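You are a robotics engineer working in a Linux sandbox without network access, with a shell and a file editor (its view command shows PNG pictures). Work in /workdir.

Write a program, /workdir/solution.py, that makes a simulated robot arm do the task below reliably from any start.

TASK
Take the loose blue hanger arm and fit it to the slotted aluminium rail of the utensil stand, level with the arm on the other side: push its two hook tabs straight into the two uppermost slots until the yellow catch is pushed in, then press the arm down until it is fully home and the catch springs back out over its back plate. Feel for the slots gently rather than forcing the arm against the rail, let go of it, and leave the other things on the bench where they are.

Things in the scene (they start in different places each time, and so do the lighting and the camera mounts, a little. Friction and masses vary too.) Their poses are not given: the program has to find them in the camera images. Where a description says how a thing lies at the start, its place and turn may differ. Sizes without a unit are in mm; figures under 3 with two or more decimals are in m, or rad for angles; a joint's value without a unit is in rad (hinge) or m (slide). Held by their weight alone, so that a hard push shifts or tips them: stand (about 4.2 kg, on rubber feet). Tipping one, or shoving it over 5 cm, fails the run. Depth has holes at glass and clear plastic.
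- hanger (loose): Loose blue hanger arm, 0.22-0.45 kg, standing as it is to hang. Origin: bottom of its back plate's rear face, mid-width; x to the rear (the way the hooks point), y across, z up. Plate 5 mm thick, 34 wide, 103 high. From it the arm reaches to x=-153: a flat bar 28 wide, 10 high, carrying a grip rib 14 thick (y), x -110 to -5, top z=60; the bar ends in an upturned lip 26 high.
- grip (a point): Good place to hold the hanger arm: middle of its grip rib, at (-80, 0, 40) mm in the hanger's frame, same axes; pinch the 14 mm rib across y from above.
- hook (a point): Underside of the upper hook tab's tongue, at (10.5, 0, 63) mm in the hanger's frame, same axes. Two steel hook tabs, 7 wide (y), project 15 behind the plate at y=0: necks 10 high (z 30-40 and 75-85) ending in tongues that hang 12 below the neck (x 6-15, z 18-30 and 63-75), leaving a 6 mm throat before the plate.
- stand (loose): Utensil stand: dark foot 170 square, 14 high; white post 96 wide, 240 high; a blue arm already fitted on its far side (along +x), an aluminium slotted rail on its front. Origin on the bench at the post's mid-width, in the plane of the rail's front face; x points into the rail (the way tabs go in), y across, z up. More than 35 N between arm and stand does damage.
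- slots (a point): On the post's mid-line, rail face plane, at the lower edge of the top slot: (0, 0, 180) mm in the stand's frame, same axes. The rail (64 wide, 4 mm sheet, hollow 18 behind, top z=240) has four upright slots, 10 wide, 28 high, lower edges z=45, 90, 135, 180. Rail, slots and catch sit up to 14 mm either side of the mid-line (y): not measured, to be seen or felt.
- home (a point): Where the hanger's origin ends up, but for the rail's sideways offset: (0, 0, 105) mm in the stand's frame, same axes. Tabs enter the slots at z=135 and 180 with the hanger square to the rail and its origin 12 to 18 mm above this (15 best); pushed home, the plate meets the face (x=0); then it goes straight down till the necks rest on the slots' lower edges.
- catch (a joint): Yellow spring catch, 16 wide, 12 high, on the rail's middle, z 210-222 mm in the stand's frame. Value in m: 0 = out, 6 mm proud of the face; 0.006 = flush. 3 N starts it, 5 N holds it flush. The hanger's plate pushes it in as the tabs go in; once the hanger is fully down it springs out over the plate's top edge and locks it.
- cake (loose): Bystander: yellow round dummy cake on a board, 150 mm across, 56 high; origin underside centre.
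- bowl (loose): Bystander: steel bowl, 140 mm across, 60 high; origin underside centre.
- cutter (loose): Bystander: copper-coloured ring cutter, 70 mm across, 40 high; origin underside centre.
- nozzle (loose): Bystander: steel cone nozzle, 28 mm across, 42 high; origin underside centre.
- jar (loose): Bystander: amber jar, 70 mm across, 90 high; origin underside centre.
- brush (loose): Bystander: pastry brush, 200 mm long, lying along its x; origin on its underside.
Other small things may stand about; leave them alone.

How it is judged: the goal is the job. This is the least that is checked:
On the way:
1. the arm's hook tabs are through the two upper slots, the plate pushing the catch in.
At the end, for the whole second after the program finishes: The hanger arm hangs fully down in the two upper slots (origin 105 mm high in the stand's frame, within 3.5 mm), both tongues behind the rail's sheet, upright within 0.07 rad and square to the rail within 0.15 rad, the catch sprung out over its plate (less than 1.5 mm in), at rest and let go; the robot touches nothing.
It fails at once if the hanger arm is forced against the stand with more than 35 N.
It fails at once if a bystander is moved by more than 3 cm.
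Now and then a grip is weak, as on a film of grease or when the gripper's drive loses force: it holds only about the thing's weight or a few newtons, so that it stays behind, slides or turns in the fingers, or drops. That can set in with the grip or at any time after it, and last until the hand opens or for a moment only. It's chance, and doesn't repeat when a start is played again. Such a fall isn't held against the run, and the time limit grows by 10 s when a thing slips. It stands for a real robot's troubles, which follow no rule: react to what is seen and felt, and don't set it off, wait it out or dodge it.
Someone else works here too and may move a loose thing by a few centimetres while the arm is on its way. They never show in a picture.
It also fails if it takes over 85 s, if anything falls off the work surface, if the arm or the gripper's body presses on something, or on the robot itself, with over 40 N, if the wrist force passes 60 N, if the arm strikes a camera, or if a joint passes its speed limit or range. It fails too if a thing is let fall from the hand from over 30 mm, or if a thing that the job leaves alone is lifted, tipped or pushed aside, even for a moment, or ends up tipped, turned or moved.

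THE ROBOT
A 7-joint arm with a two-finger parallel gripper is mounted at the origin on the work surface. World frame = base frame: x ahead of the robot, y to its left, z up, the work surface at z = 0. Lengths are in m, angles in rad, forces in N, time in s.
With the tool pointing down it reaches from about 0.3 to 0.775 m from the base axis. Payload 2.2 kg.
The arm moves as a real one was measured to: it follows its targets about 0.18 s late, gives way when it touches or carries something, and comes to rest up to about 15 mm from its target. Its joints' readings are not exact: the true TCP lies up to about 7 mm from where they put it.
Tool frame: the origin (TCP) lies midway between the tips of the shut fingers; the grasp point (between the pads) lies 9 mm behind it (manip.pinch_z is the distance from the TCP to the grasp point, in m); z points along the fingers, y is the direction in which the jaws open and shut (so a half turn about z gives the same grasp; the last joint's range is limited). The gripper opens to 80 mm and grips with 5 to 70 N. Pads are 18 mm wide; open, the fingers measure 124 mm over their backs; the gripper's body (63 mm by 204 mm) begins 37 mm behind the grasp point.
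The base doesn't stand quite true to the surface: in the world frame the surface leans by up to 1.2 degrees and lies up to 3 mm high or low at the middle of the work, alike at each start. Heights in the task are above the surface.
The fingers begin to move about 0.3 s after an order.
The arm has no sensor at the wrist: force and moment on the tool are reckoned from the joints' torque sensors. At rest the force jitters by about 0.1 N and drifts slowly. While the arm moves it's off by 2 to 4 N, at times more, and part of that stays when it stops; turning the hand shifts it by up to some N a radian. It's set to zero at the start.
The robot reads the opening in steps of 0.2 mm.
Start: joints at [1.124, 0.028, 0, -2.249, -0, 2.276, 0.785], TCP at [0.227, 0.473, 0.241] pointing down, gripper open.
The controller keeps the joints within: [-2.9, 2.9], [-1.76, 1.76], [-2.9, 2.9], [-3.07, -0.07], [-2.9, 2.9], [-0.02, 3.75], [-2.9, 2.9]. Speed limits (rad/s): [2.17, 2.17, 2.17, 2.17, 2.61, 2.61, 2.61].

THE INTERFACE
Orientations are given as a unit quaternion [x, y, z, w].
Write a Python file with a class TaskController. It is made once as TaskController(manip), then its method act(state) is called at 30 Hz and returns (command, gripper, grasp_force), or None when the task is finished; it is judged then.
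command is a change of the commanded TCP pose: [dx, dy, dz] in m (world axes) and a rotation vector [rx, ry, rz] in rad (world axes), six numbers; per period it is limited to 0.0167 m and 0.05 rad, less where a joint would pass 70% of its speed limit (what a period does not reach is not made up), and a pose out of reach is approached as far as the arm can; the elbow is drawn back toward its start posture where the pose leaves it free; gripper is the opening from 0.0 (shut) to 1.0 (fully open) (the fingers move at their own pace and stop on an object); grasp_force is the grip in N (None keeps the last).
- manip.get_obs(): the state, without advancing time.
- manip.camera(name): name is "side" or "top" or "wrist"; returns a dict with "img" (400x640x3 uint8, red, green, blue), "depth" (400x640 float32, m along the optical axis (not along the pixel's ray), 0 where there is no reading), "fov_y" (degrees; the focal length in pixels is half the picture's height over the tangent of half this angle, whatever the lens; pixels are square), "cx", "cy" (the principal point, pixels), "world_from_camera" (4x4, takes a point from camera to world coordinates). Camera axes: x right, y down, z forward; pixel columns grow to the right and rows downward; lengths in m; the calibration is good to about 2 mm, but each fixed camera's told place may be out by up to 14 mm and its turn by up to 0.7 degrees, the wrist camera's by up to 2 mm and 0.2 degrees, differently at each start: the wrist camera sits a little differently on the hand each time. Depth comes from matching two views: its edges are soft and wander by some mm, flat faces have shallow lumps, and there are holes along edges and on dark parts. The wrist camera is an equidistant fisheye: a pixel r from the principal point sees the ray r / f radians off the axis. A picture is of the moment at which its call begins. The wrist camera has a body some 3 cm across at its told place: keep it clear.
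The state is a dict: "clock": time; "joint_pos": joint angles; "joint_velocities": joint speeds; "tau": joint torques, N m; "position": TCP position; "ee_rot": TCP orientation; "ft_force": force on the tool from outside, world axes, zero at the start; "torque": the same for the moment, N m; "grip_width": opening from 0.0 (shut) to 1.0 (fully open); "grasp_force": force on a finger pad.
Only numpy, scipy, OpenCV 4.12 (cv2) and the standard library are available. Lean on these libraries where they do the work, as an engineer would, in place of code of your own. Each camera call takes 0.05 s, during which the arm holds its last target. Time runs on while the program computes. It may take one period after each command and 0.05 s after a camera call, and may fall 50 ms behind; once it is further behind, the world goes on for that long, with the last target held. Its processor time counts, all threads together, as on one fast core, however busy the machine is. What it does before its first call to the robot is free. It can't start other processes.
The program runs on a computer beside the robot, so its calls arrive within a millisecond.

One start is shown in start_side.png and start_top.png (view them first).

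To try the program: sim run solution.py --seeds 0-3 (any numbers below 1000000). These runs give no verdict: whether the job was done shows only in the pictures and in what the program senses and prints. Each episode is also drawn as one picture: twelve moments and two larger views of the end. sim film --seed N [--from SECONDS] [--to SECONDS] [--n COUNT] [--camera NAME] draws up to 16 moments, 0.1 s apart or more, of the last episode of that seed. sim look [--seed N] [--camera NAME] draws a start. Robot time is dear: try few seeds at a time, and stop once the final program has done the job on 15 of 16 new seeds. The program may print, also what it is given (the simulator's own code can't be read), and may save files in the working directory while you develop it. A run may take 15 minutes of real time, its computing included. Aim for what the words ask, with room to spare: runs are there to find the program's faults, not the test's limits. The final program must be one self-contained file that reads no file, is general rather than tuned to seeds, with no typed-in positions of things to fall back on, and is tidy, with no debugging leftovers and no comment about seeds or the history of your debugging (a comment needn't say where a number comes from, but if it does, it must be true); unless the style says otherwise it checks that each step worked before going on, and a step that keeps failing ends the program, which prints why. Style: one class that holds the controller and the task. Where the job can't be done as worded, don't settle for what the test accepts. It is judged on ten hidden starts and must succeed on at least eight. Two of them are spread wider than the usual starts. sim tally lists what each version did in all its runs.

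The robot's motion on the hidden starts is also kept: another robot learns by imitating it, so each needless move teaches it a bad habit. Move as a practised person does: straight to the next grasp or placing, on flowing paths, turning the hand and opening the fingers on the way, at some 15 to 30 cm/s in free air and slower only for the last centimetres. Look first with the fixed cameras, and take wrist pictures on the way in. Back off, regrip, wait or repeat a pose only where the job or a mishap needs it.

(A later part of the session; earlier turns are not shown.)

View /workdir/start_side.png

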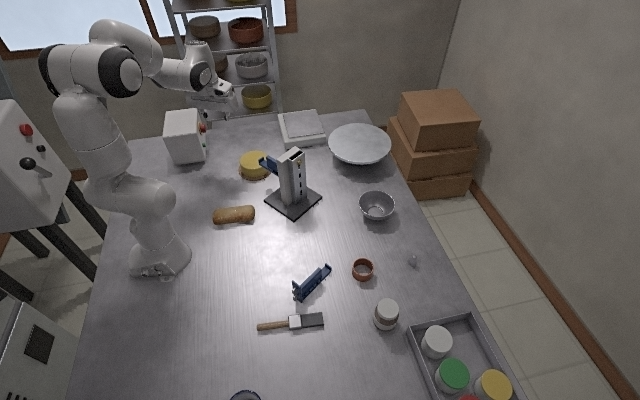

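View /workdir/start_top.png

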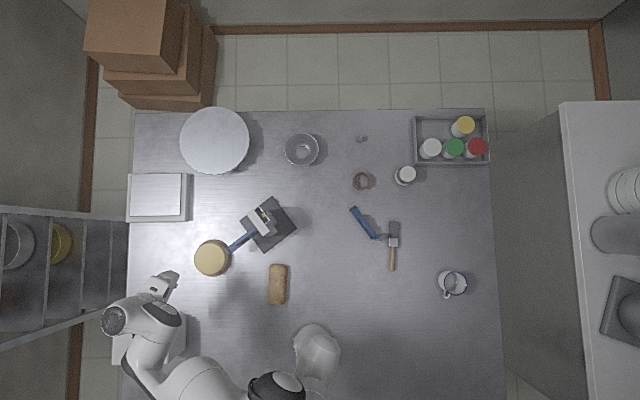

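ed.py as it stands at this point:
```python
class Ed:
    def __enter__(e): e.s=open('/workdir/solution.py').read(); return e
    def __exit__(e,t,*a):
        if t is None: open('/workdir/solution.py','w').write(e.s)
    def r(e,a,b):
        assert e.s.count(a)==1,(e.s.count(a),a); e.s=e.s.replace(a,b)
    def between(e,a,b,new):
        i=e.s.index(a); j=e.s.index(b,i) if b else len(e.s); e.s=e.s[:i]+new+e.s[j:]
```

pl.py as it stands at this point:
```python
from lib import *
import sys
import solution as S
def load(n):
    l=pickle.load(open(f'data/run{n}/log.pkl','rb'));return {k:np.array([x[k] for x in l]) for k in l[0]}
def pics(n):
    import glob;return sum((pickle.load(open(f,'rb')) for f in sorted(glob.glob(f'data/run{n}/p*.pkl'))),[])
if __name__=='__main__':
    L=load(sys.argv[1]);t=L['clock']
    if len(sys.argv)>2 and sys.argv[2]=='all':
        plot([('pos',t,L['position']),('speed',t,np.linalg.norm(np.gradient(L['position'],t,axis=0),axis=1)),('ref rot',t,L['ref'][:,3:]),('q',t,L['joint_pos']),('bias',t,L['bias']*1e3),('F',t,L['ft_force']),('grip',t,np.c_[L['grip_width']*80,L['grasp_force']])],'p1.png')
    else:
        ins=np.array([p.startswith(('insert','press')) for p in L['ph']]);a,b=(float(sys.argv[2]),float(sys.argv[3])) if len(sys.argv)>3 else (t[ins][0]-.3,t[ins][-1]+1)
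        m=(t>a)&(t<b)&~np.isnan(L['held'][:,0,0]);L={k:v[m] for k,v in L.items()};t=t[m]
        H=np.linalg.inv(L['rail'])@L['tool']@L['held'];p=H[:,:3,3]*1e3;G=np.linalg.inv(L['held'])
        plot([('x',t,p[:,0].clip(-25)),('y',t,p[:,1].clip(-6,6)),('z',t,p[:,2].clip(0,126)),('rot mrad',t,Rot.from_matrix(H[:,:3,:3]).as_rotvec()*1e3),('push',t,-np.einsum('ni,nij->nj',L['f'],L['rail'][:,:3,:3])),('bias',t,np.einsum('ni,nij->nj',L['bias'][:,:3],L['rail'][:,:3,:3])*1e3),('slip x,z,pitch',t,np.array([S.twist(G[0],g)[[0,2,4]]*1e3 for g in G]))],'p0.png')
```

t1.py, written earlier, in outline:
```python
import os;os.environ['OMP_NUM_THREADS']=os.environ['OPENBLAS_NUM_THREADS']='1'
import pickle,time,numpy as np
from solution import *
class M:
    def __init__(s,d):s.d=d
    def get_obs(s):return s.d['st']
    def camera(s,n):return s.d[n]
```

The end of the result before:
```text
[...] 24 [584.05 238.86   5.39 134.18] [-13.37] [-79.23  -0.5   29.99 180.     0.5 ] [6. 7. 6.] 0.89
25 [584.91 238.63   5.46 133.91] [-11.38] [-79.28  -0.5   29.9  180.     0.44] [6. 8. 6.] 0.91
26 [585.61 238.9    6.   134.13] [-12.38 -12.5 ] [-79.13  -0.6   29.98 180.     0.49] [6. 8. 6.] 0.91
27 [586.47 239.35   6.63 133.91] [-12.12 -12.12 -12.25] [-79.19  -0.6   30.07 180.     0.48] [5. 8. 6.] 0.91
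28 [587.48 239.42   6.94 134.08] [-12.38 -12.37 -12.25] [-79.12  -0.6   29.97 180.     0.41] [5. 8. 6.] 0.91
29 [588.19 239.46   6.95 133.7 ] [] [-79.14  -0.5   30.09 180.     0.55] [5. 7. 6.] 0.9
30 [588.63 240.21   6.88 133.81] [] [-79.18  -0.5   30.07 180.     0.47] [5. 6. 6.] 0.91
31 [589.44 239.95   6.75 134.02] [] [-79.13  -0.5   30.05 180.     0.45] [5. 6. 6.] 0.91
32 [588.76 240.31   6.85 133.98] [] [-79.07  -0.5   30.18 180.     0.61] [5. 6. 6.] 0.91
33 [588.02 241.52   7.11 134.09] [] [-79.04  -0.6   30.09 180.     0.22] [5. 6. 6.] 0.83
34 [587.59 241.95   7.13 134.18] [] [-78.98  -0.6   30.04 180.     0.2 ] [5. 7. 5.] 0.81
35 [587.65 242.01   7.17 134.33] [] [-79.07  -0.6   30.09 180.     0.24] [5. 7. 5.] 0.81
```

```bash
cd /workdir; python3 - <<'E'
from ed import Ed
with Ed() as e:
    e.r("close = ((view.depth > 0) & (view.depth < 0.2))[::3, ::3]","close = (view.raised & (view.depth < 0.2))[::3, ::3]")
    e.r("        points = thinned(points[off_hand], 400)\n","""        points, blue = points[off_hand], view.blue[::3, ::3][close][off_hand]
        points = thinned(points[blue | (box_distance(to_local(self.held, points), HANGER) < 0.004)], 500)
""")
    e.r("                found = view.bench @ found\n","""                if cKDTree(points).query(to_world(found, HANGER_MARKS))[0].max() > 0.008 + scale:
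                    continue
                found = view.bench @ found
""")
    e.r("TABS = np.array","HANGER_MARKS = np.array([[-135, 0, 10], [-100, 0, 60], [-80, 0, 60]]) / 1e3  # must be seen\nTABS = np.array")
    e.r("        low, eye = view.height < 0.11, to_local(view.bench, view.camera[:3, 3])\n",
"""        eye = to_local(view.bench, view.camera[:3, 3])
        low = view.bluish & (view.height < 0.11)
        if self.stand is not None:
            local = to_local(relative(view.bench, self.stand), view.points[low])
            low[low] = (box_distance(local * (1, 1, 0), STAND[:1]) > 0.02) | (view.height[low] > 0.019) | view.blue[low]
""")
    e.r("""            if self.hanger is None:
                self.hanger = self.find_hanger(view, 0.007)
""","")
    e.r("            if self.hanger is not None and self.stand is not None:\n","""            if self.hanger is None:
                self.hanger = self.find_hanger(view, 0.007)
            if self.hanger is not None and self.stand is not None:
""")
E
python3 t1.py | cut -c1-130 | awk 'NR<=32 || NR%3==0'; ./dev.sh 2-3
```

```text
0 [606. -85.  54.] [586. -79.  58.] [610. 129. 118.] 0.659 0.07 0.85 0.88
1 [ 612. -198.    9.] [ 617. -215.   13.] [668. 161. 146.] 0.759 0.029 0.82 0.83
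2 [492. -91. 156.] [490. -72. 155.] [641. 175. 122.] 0.699 0.052 0.8 0.81
3 [ 425. -121. -166.] [ 429. -102. -170.] [580. 231. 135.] 0.671 0.043 0.81 0.86
4 [ 445. -146. -124.] [ 453. -152. -119.] [523. 179. 120.] 0.58 0.031 0.82 0.85
5 [ 498. -224. -160.] [ 495. -223. -156.] [530. 166. 126.] 0.594 0.056 0.82 0.81
6 [598. -82. -19.] [601. -75. -23.] [465. 106. 130.] 0.53 0.056 0.81 0.9
7 [ 511. -107.  -55.] [ 500. -100.  -59.] [638. 187. 141.] 0.727 0.03 0.81 0.83
8 [578. -95.  37.] [575. -97.  37.] [546. 166. 140.] 0.63 0.048 0.83 0.81
9 [ 473. -127. -165.] [ 452. -120. -162.] [511. 276. 139.] 0.623 0.031 0.8 0.86
10 [ 651. -216.  -18.] [ 653. -191.  -13.] [698. 100. 121.] 0.75 0.058 0.84 0.81
11 [ 525. -276. -115.] [ 539. -269. -116.] [555. 118. 146.] 0.641 0.03 0.82 0.82
12 [604. -85.  73.] [590. -83.  74.] [643. 187. 122.] 0.703 0.029 0.84 0.84
13 [ 612. -199. -137.] [ 585. -209. -135.] [607. 134. 126.] 0.667 0.028 0.82 0.8
14 [ 432. -110. -175.] [ 431. -117. -175.] [571.  79. 142.] 0.65 0.028 0.81 0.8
15 [ 502. -240. -102.] [ 501. -238. -102.] [597. 180. 119.] 0.652 0.031 0.86 0.81
16 [ 534. -248.  -68.] [ 549. -244.  -67.] [612. 200. 129.] 0.686 0.06 0.82 0.81
17 [476. -89. 147.] [481. -99. 149.] [534.  93. 128.] 0.596 0.03 0.81 0.82
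18 [ 416. -189. -174.] [ 410. -175. -175.] [608. 140. 117.] 0.656 0.033 0.82 0.85
19 [ 501. -271. -141.] [ 497. -281. -139.] [572. 247. 120.] 0.643 0.032 0.83 0.83
20 [ 534. -178.   28.] [ 543. -169.   26.] [621.  76. 133.] 0.688 0.038 0.81 0.81
21 [ 481. -147. -139.] [ 458. -167. -135.] [546. 238. 120.] 0.614 0.071 0.85 0.82
22 [ 565. -326. -117.] [ 565. -323. -114.] [608. 212. 137.] 0.696 0.032 0.82 0.66
23 [ 659. -171.   -7.] [ 647. -164.   -7.] [565. 258. 139.] 0.669 0.034 0.84 0.93
24 [439.  12. 136.] [446. -13. 137.] [474. 291. 132.] 0.583 0.069 0.79 0.87
25 [482. -72. 150.] [487. -59. 148.] [631. 125. 130.] 0.696 0.051 0.78 0.94
26 [ 537. -302.  -46.] [ 561. -302.  -48.] [621. 123. 137.] 0.696 0.066 0.86 0.83
27 [ 599. -149.   44.] [ 590. -140.   40.] [621.  88. 127.] 0.682 0.059 0.85 0.85
28 [ 599. -280.  -77.] [ 590. -290.  -83.] [642. 130. 120.] 0.693 0.034 0.84 0.81
29 [ 497. -235.  147.] [ 489. -225.  146.] [542. 220. 127.] 0.619 0.034 0.81 0.89
30 [ 482. -190.  -97.] [ 498. -189.  -95.] [564. 214. 134.] 0.65 0.034 0.85 0.79
31 [ 575. -191.   98.] [ 541. -197.   99.] [644.  42. 130.] 0.71 0.034 0.8 0.82
2 [638.27 172.25  13.36 120.37] [] None [5. 6. 2.] 0.5
5 [639.28 169.44  14.   119.66] [] [486.02 -87.89   5.13 154.19   0.76] [ 4.  6. 47.] 0.79
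8 [637.79 165.77  10.41 119.64] [] [484.61 -93.7    5.18 155.58   0.96] [ 5.  5. 17.] 0.81
11 [633.45 164.39   2.34 119.86] [1.38 1.5  1.5 ] [480.48 -94.26   1.04 155.05   0.69] [ 5.  7. 15.] 0.87
14 [631.43 168.34   2.55 120.25] [2.] [496.88 -99.93   1.18 155.36   0.64] [ 5.  6. 17.] 0.93
17 None [] [496.32 -97.16   1.1  155.31   0.62] [ 5.  4. 15.] 0.92
20 None [] [-81.37  -0.5   30.47 180.     0.88] [ 5.  4. 10.] 0.91
23 [631.38 168.59   2.17 119.89] [] [-81.42  -0.2   30.43 180.     1.06] [5. 6. 7.] 0.92
26 [633.25 166.1    2.3  119.95] [1.38 1.38 1.5 ] [-81.33  -0.2   30.52 180.     1.09] [5. 8. 7.] 0.91
29 [636.34 167.81   4.15 119.55] [] [-81.36  -0.3   30.44 180.     0.89] [5. 6. 7.] 0.9
32 [635.83 168.57   4.45 119.83] [] [-81.35  -0.3   30.56 180.     1.11] [6. 7. 7.] 0.9
35 [635.45 170.03   4.86 120.1 ] [] [-81.24  -0.3   30.49 180.     0.91] [5. 6. 7.] 0.92
4 [588.7  246.89  14.29 133.94] [] None [ 5.  6. 29.] 0.5
7 [590.41 242.6   13.69 133.8 ] [] [ 429.57 -109.01    4.86 -167.96    1.37] [ 4.  5. 28.] 0.84
10 [587.32 236.47   6.14 134.22] [] [ 428.05 -115.7     2.98 -167.55    0.83] [ 4.  5. 15.] 0.87
13 [583.25 240.37   5.24 134.09] [] [ 412.82  -90.13    2.07 -167.58    0.69] [ 5.  5. 15.] 0.9
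16 [582.58 241.97   6.19 134.68] [] [ 413.22  -90.01    2.23 -166.44    0.76] [ 5.  5. 18.] 0.87
19 None [] [ 413.03  -89.32    2.09 -166.56    0.8 ] [ 5.  1. 15.] 0.93
22 None [] [-79.2   -0.4   29.9  180.     0.39] [5. 1. 7.] 0.9
25 [584.91 238.63   5.46 133.91] [-11.38] [-79.2   -0.5   29.97 180.     0.45] [5. 7. 5.] 0.91
28 [587.48 239.42   6.94 134.08] [-12.38 -12.37 -12.25] [-79.16  -0.6   30.06 180.     0.51] [5. 8. 7.] 0.89
31 [589.44 239.95   6.75 134.02] [] [-79.1   -0.5   30.05 180.     0.49] [4. 5. 6.] 0.9
34 [587.59 241.95   7.13 134.18] [] [-79.14  -0.6   29.99 180.     0.4 ] [5. 6. 7.] 0.91
seed 2: ran (13.83 s)
  peaks : {'wrist_N': 9.7, 'joint_speed': 0.55}; upsets: ['hanger was moved 19 mm at 3.1 s']
  printed:
    The hanger arm is home and the catch is out.
    ID f4656d pick/grip@4.0 carry@4.8 insert@6.7 insert/feel_for_slots@7.9 insert@8.8 press_home@10.1 leave/let_go@10.9 leave@11.4 @12.5
    slots 9 0.22 0.68 (373, array([-0.00585348, -0.00515545]), 426, np.float64(0.16447224467992783))
seed 3: ran (13.81 s, 0.12 s of it while the program computed)
  peaks : {'wrist_N': 12.18, 'joint_speed': 0.59}; upsets: ['hanger was moved 25 mm at 2.3 s']
  printed:
    The hanger arm is home and the catch is out.
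    ID 177e00 pick/grip@3.9 carry@4.6 insert@6.8 press_home@9.9 leave/let_go@10.8 leave@11.3 @12.4
    slots 5 -12.52 0.18 (449, array([-0.00559327, -0.00459712]), 454, np.float64(0.16414279490709308))
seed 2 drawn, picture: /workdir/pics/film_36_2.png
seed 3 drawn, picture: /workdir/pics/film_36_3.png
2 run
```

```bash
cd /workdir; python3 pl.py 3; cp p0.png p2.png; python3 pl.py 2; python3 pl.py 2 all
```

View /workdir/pics/film_36_2.png

View /workdir/p0.png

View /workdir/p2.png

View /workdir/p1.png

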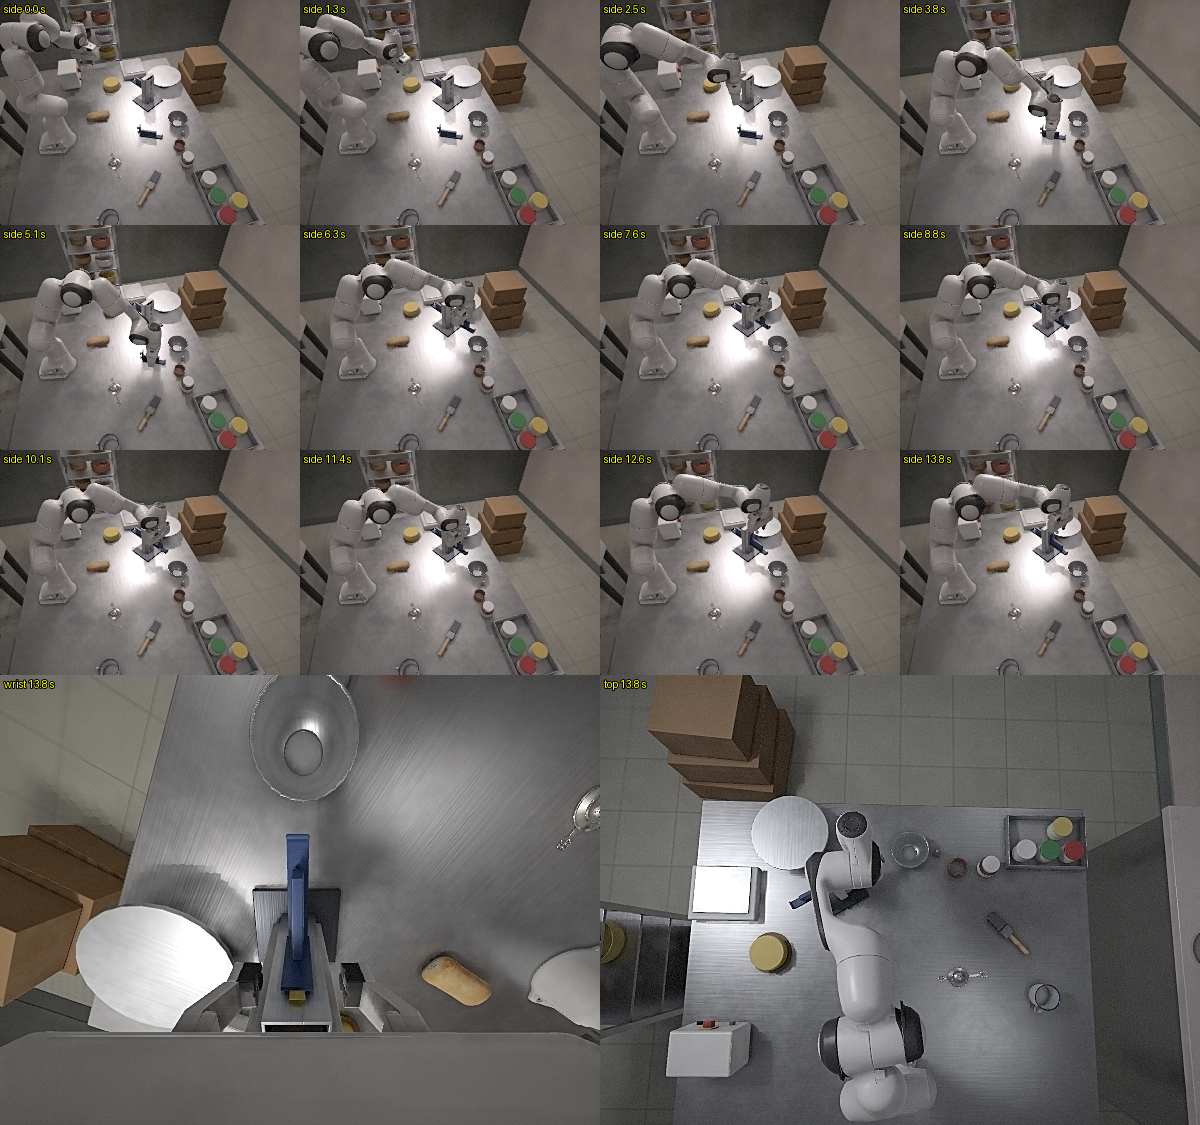

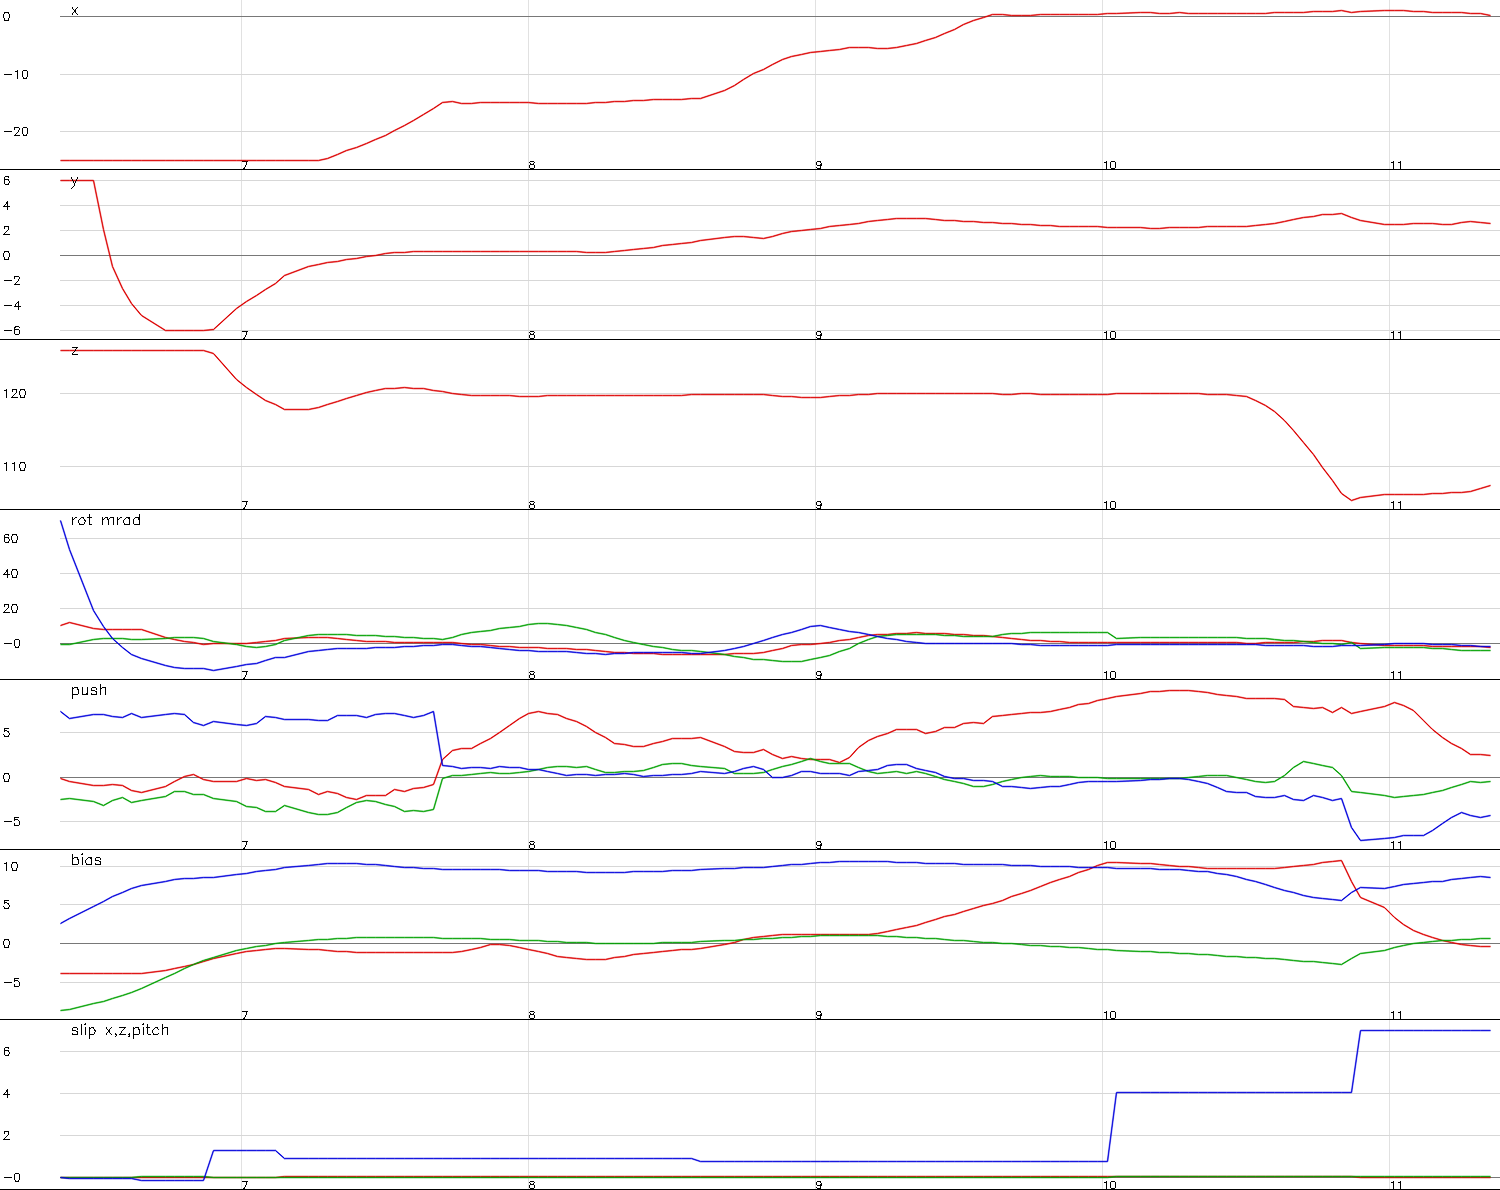

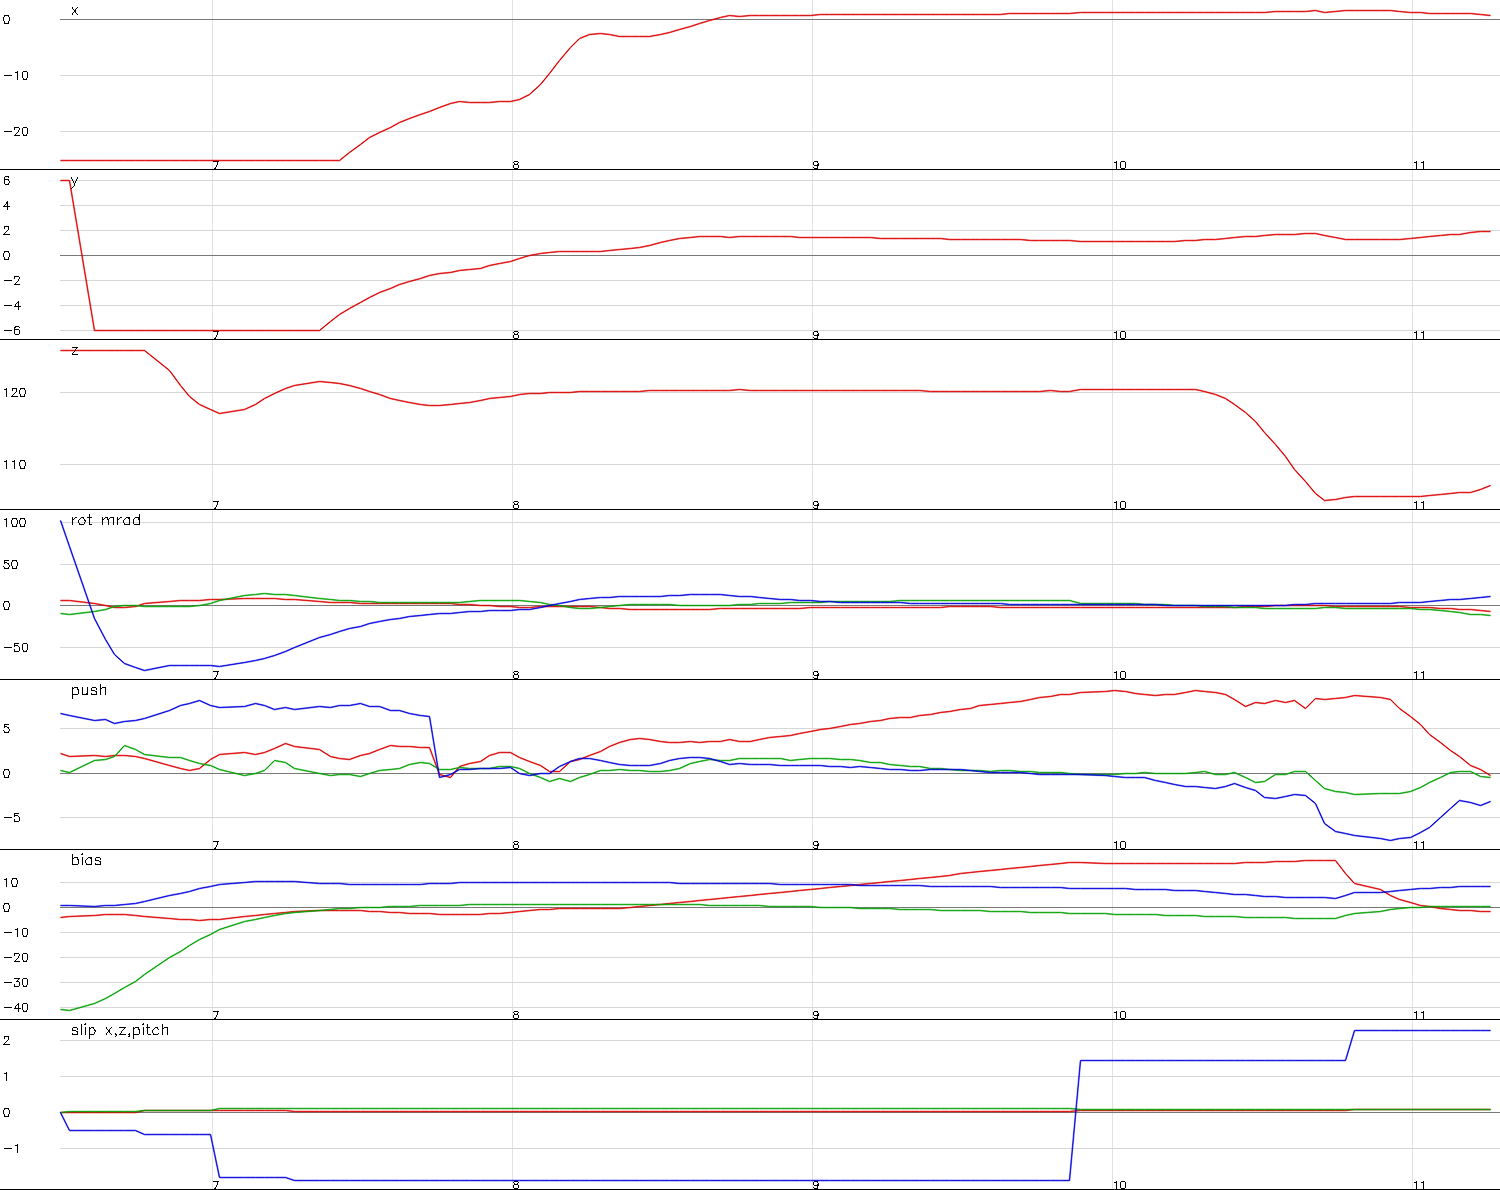

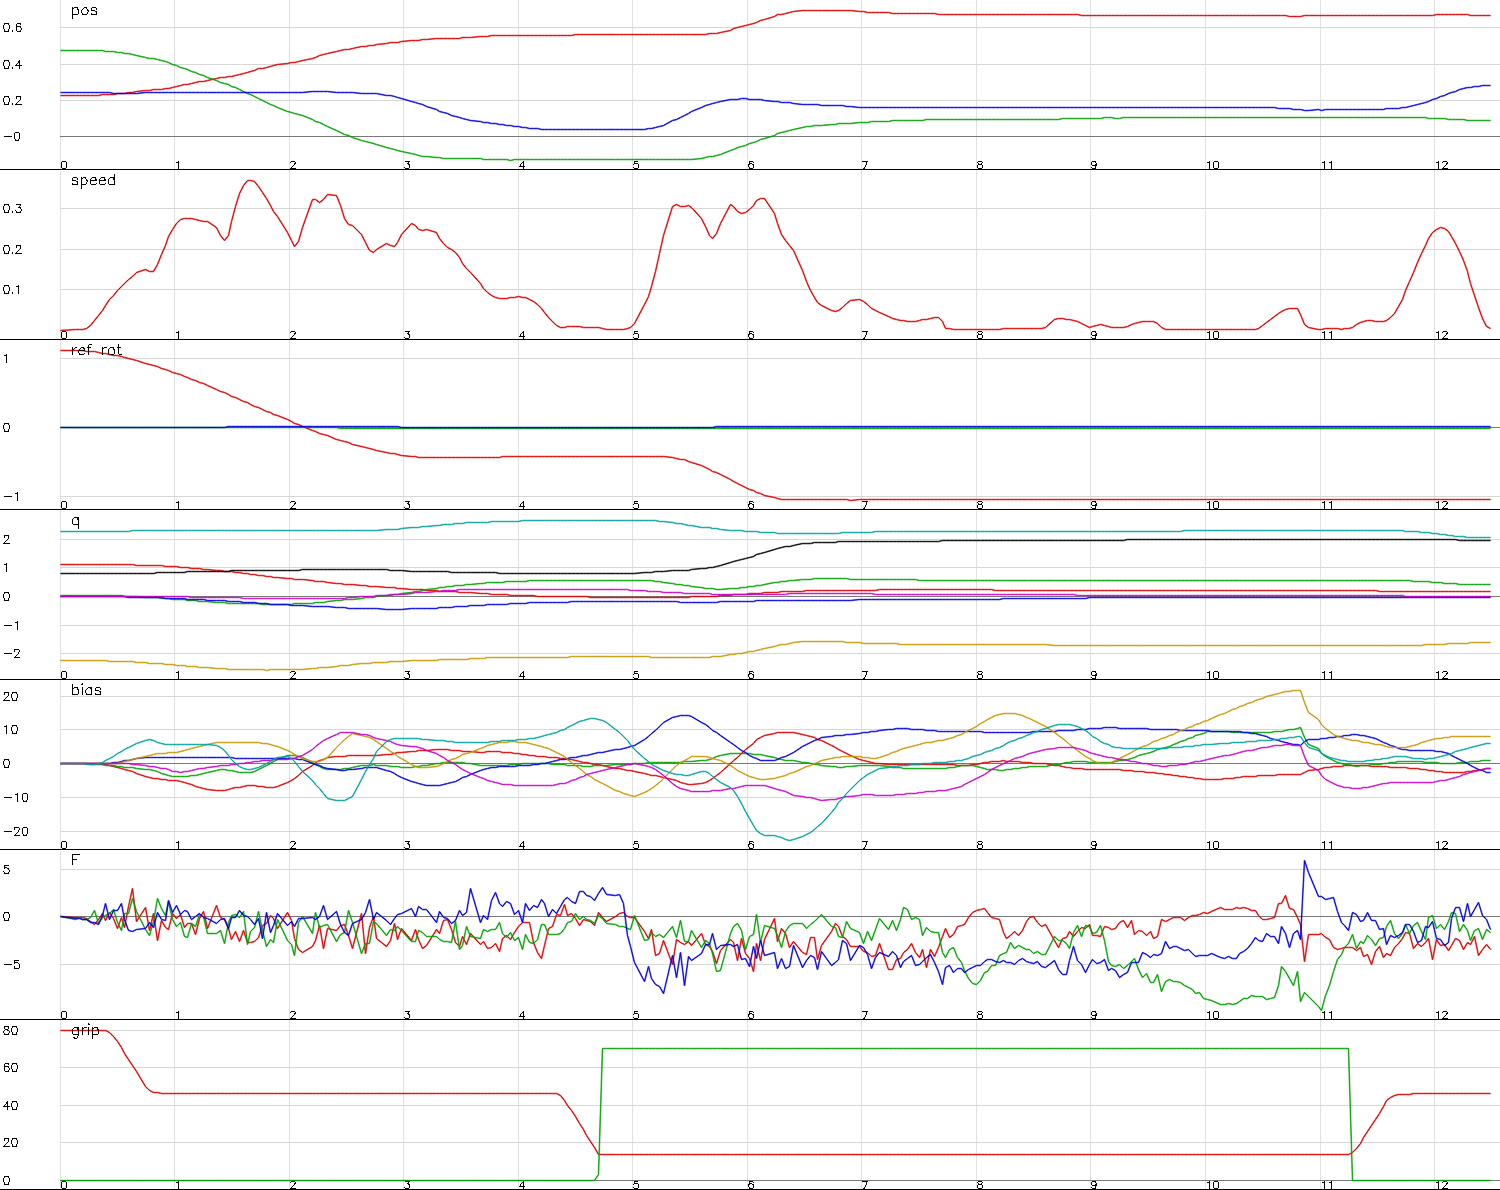

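```bash
cd /workdir; cat > t3.py <<'E'
from t1 import *
from pl import load,pics
import sys,warnings,lib;warnings.simplefilter('ignore')
o=[]
for n in sys.argv[1:]:
    L=load(n);P=pics(n);m=M(dict(st={k:v[0] for k,v in L.items()},top=P[0],side=P[1]));c=TaskController(m);c.survey()
    V=np.gradient(L['position'],L['clock'],axis=0)
    for p in P:
        if p['name']!='wrist':continue
        m.d['wrist']=p;v=c.look('wrist');c.rail_offsets=[];c.stand_seen=None;c.track_stand(v);i=np.argmin(abs(L['clock']-p['tag'][0]))
        if not c.stand_seen: print(round(p['tag'][0],2),'none');continue
        Q=to_local(relative(v.bench,c.stand),v.points[v.raised]);Q=Q[(Q[:,2]>.03)&(Q[:,2]<.23)]
        e=to_local(c.stand,v.camera[:3,3]);s=np.sign(e[1])
        a=Q[(abs(Q[:,0]-.011)<.005)&(abs(Q[:,1]-s*.032)<.017)];b=Q[(abs(Q[:,0]-.034)<.006)&(abs(Q[:,1]-s*.048)<.006)]
        y=to_local(relative(v.bench,c.stand),v.points[v.yellow]);y=y[abs(y-(0,0,.216)).max(1)<.025]
        print(round(p['tag'][0],2),p['tag'][1][:6],f(c.stand)[:4],'v',V[i]@c.stand[:3,:3],'eye',e,np.array([o[0]*1e3 for o in c.rail_offsets]),'side',len(a),np.round([np.median(a[:,1])*1e3-32*s,np.median(b[:,1])*1e3-48*s,y[:,1].mean()*1e3],2),np.linalg.norm(twist(v.tool,L['tool'][i])[:3]*1e3).round(1))
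        if c.rail_offsets or p is P[-1]:
            im=cv2.resize(v.image[...,::-1],None,fx=3,fy=3,interpolation=cv2.INTER_CUBIC);u=np.linspace(-1,1,12)*.085
            X=np.array([(POST_X+a,b,z) for z in(.014,) for t in u for a,b in((t,.085),(t,-.085),(.085,t),(-.085,t))]);X=to_world(relative(v.camera,c.stand),X);r=np.hypot(X[:,0],X[:,1]);px=(X[:,:2]*(v.focal*np.arctan2(r,X[:,2])/r)[:,None]+v.centre)*3+1
            for q in px: cv2.circle(im,tuple(np.rint(q).astype(int).tolist()),1,(0,0,255),-1)
            x,y=(px.mean(0)-300).clip(0,(1320,600)).astype(int);o.append(cv2.putText(im[y:y+600,x:x+600].copy(),f"{n} {p['tag'][0]:.2f}",(5,20),0,.7,(0,255,255),2))
lib.sheet(o[-9:],'m.png',3,1)
E
python3 t3.py 2 3
```

View /workdir/m.png

```text
0.0  [637.47 172.42  13.35 120.07] v [-0.  0. -0.] eye [0.51 0.13 0.32] [] side 4 [12.18 -1.13   nan] 0.0
0.67 pick [637.36 172.27  13.33 119.79] v [-0.14  0.    0.01] eye [0.48 0.12 0.32] [] side 4 [13.04 -0.69   nan] 0.0
1.28 pick [637.3  171.    12.86 119.84] v [-0.27  0.02  0.  ] eye [0.32 0.12 0.32] [] side 11 [13.48  0.44   nan] 0.0
1.9 pick [635.37 169.33  10.42 120.12] v [-0.28  0.04 -0.  ] eye [0.09 0.13 0.33] [] side 0 [nan nan nan] 0.0
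2.12 pick [635.19 168.86   9.3  119.95] v [-0.25 -0.02  0.02] eye [0.03 0.13 0.33] [] side 0 [nan nan nan] 0.0
2.33 pick [634.77 167.02   7.66 119.67] v [-0.34  0.   -0.02] eye [-0.04  0.13  0.33] [] side 149 [ 2.81 -0.27   nan] 0.0
2.55 pick [633.99 166.91   5.86 119.82] v [-0.26  0.01 -0.02] eye [-0.12  0.14  0.33] [-0.38 -0.75 -0.88] side 1266 [2.71 0.07  nan] 0.0
2.77 pick [633.13 166.64   4.39 119.81] v [-0.19  0.02 -0.05] eye [-0.18  0.16  0.32] [0.25 0.38] side 825 [ 2.39 -0.24   nan] 0.0
2.98 pick [632.32 167.14   3.33 119.9 ] v [-0.17  0.02 -0.17] eye [-0.22  0.16  0.3 ] [0.75] side 523 [ 2.88 -0.28   nan] 0.0
3.2 pick [631.39 168.95   2.9  120.23] v [-0.1   0.   -0.23] eye [-0.26  0.17  0.26] [] side 331 [2.8  0.24  nan] 0.0
3.58 pick [630.17 170.95   3.17 120.8 ] v [-0.04 -0.03 -0.13] eye [-0.27  0.17  0.18] [] side 66 [2.6  0.01  nan] 0.0
4.77 none
5.02 none
5.27 carry [629.56 171.96   3.47 121.51] v [-0.   -0.01  0.23] eye [-0.28  0.17  0.15] [] side 0 [  nan -0.77   nan] 0.0
5.52 carry [631.35 169.33   2.72 120.34] v [ 0.04 -0.03  0.3 ] eye [-0.28  0.16  0.23] [] side 287 [ 2.74 -0.15   nan] 0.0
5.77 carry [632.53 167.88   2.9  120.16] v [ 0.1  -0.21  0.14] eye [-0.27  0.14  0.28] [0.75 0.88] side 367 [2.91 0.23  nan] 0.0
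6.15 carry [634.82 168.37   4.16 120.04] v [ 0.08 -0.31 -0.06] eye [-0.24  0.06  0.29] [1.] side 27 [2.95  nan  nan] 0.0
6.4 carry [635.54 169.31   4.75 119.87] v [ 0.08 -0.17 -0.06] eye [-0.22  0.01  0.27] [] side 0 [nan nan nan] 0.0
6.65 carry [635.59 169.69   5.17 119.86] v [ 0.05 -0.02 -0.02] eye [-0.2  -0.    0.26] [] side 41 [-1.01 -0.47   nan] 0.0
6.9 insert [635.65 170.29   5.39 120.1 ] v [ 0.05  0.02 -0.04] eye [-0.19 -0.    0.25] [] side 33 [-4.07 -0.85   nan] 0.0
7.15 insert [635.66 170.56   5.73 120.13] v [ 0.04  0.01 -0.01] eye [-0.18 -0.    0.24] [] side 55 [0.22  nan  nan] 0.0
8.6 insert [635.43 170.78   5.99 119.89] v [ 0.01  0.   -0.  ] eye [-0.17  0.    0.24] [] side 17 [4.77  nan  nan] 0.0
10.05 insert [635.61 171.45   6.26 120.12] v [ 0. -0. -0.] eye [-0.15  0.    0.25] [] side 14 [6.57  nan  nan] 0.0
10.9 press_ [635.26 171.49   6.03 120.04] v [ 0. -0.  0.] eye [-0.15  0.    0.23] [] side 9 [5.32  nan  nan] 0.0
12.48 leave [637.64 167.58   5.5  119.85] v [ 0.  0. -0.] eye [-0.17  0.01  0.37] [] side 135 [5.   0.84 2.99] 0.0
0.0  [588.07 246.83  13.91 133.96] v [-0. -0.  0.] eye [0.44 0.02 0.32] [] side 2 [16.31 -1.15   nan] 0.0
0.72 pick [588.36 247.01  13.98 134.19] v [-0.14  0.05  0.01] eye [0.41 0.02 0.32] [] side 2 [16.74 -0.91   nan] 0.0
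1.34 pick [588.22 245.96  13.57 134.47] v [-0.26  0.11  0.  ] eye [0.26 0.07 0.32] [] side 15 [14.59 -0.3    nan] 0.0
1.96 pick [586.95 243.14  11.28 134.29] v [-0.25  0.1  -0.  ] eye [0.06 0.14 0.33] [] side 0 [nan nan nan] 0.0
2.17 pick [587.13 241.52  10.4  133.89] v [-0.22  0.06  0.02] eye [0.01 0.16 0.33] [] side 0 [nan nan nan] 0.0
2.39 pick [586.88 240.42   8.98 134.28] v [-0.3   0.08 -0.  ] eye [-0.05  0.17  0.33] [] side 0 [nan nan nan] 0.0
2.61 pick [585.99 240.08   7.41 134.26] v [-0.22  0.08 -0.07] eye [-0.12  0.19  0.33] [] side 0 [ nan 0.02  nan] 0.0
2.83 pick [584.32 239.54   6.21 134.35] v [-0.11  0.04 -0.17] eye [-0.16  0.21  0.3 ] [] side 581 [-11.89  -0.66    nan] 0.0
3.04 pick [583.56 240.84   6.08 134.28] v [-0.06  0.03 -0.21] eye [-0.18  0.22  0.26] [] side 208 [-11.19  -0.25    nan] 0.0
3.46 pick [581.31 243.21   6.52 135.22] v [ 0.01  0.   -0.15] eye [-0.19  0.23  0.18] [] side 0 [nan nan nan] 0.0
4.64 none
4.89 none
5.14 none
5.39 carry [582.92 242.18   6.31 134.6 ] v [ 0.03 -0.03  0.29] eye [-0.2   0.22  0.23] [] side 0 [nan nan nan] 0.0
5.64 carry [584.49 240.39   6.28 134.16] v [ 0.02 -0.18  0.14] eye [-0.19  0.2   0.28] [-12.62] side 289 [-11.34  -0.11    nan] 0.0
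5.89 carry [585.49 239.92   6.9  134.21] v [ 0.   -0.29 -0.01] eye [-0.2   0.15  0.3 ] [-12.62 -12.75] side 603 [-11.55  -0.52    nan] 0.0
6.28 carry [586.77 240.66   7.26 134.03] v [-0.01 -0.35 -0.02] eye [-0.22  0.06  0.28] [-12.25 -12.37] side 241 [-11.75  -0.81    nan] 0.0
6.53 carry [588.02 241.2    7.24 133.74] v [ 0.05 -0.3  -0.03] eye [-0.22 -0.    0.28] [] side 20 [15.47   nan   nan] 0.0
6.78 carry [588.57 241.81   7.67 134.03] v [ 0.1  -0.03 -0.11] eye [-0.2  -0.04  0.26] [] side 6 [16.46   nan   nan] 0.0
7.03 insert [588.25 242.44   7.81 134.13] v [0.01 0.08 0.  ] eye [-0.19 -0.03  0.24] [] side 13 [16.49   nan   nan] 0.0
7.28 insert [588.26 242.53   7.93 133.99] v [0.06 0.03 0.01] eye [-0.18 -0.02  0.25] [] side 0 [nan nan nan] 0.0
9.89 insert [587.56 243.63   8.58 134.12] v [ 0. -0.  0.] eye [-0.15 -0.01  0.25] [] side 4 [-12.08    nan    nan] 0.0
10.81 press_ [587.26 243.6    8.34 134.15] v [ 0. -0.  0.] eye [-0.15 -0.01  0.23] [] side 4 [-13.12    nan    nan] 0.0
12.39 leave [590.41 240.29   8.12 133.63] v [ 0.  0. -0.] eye [-0.16 -0.01  0.36] [] side 84 [-12.26  -1.69 -11.41] 0.0
```

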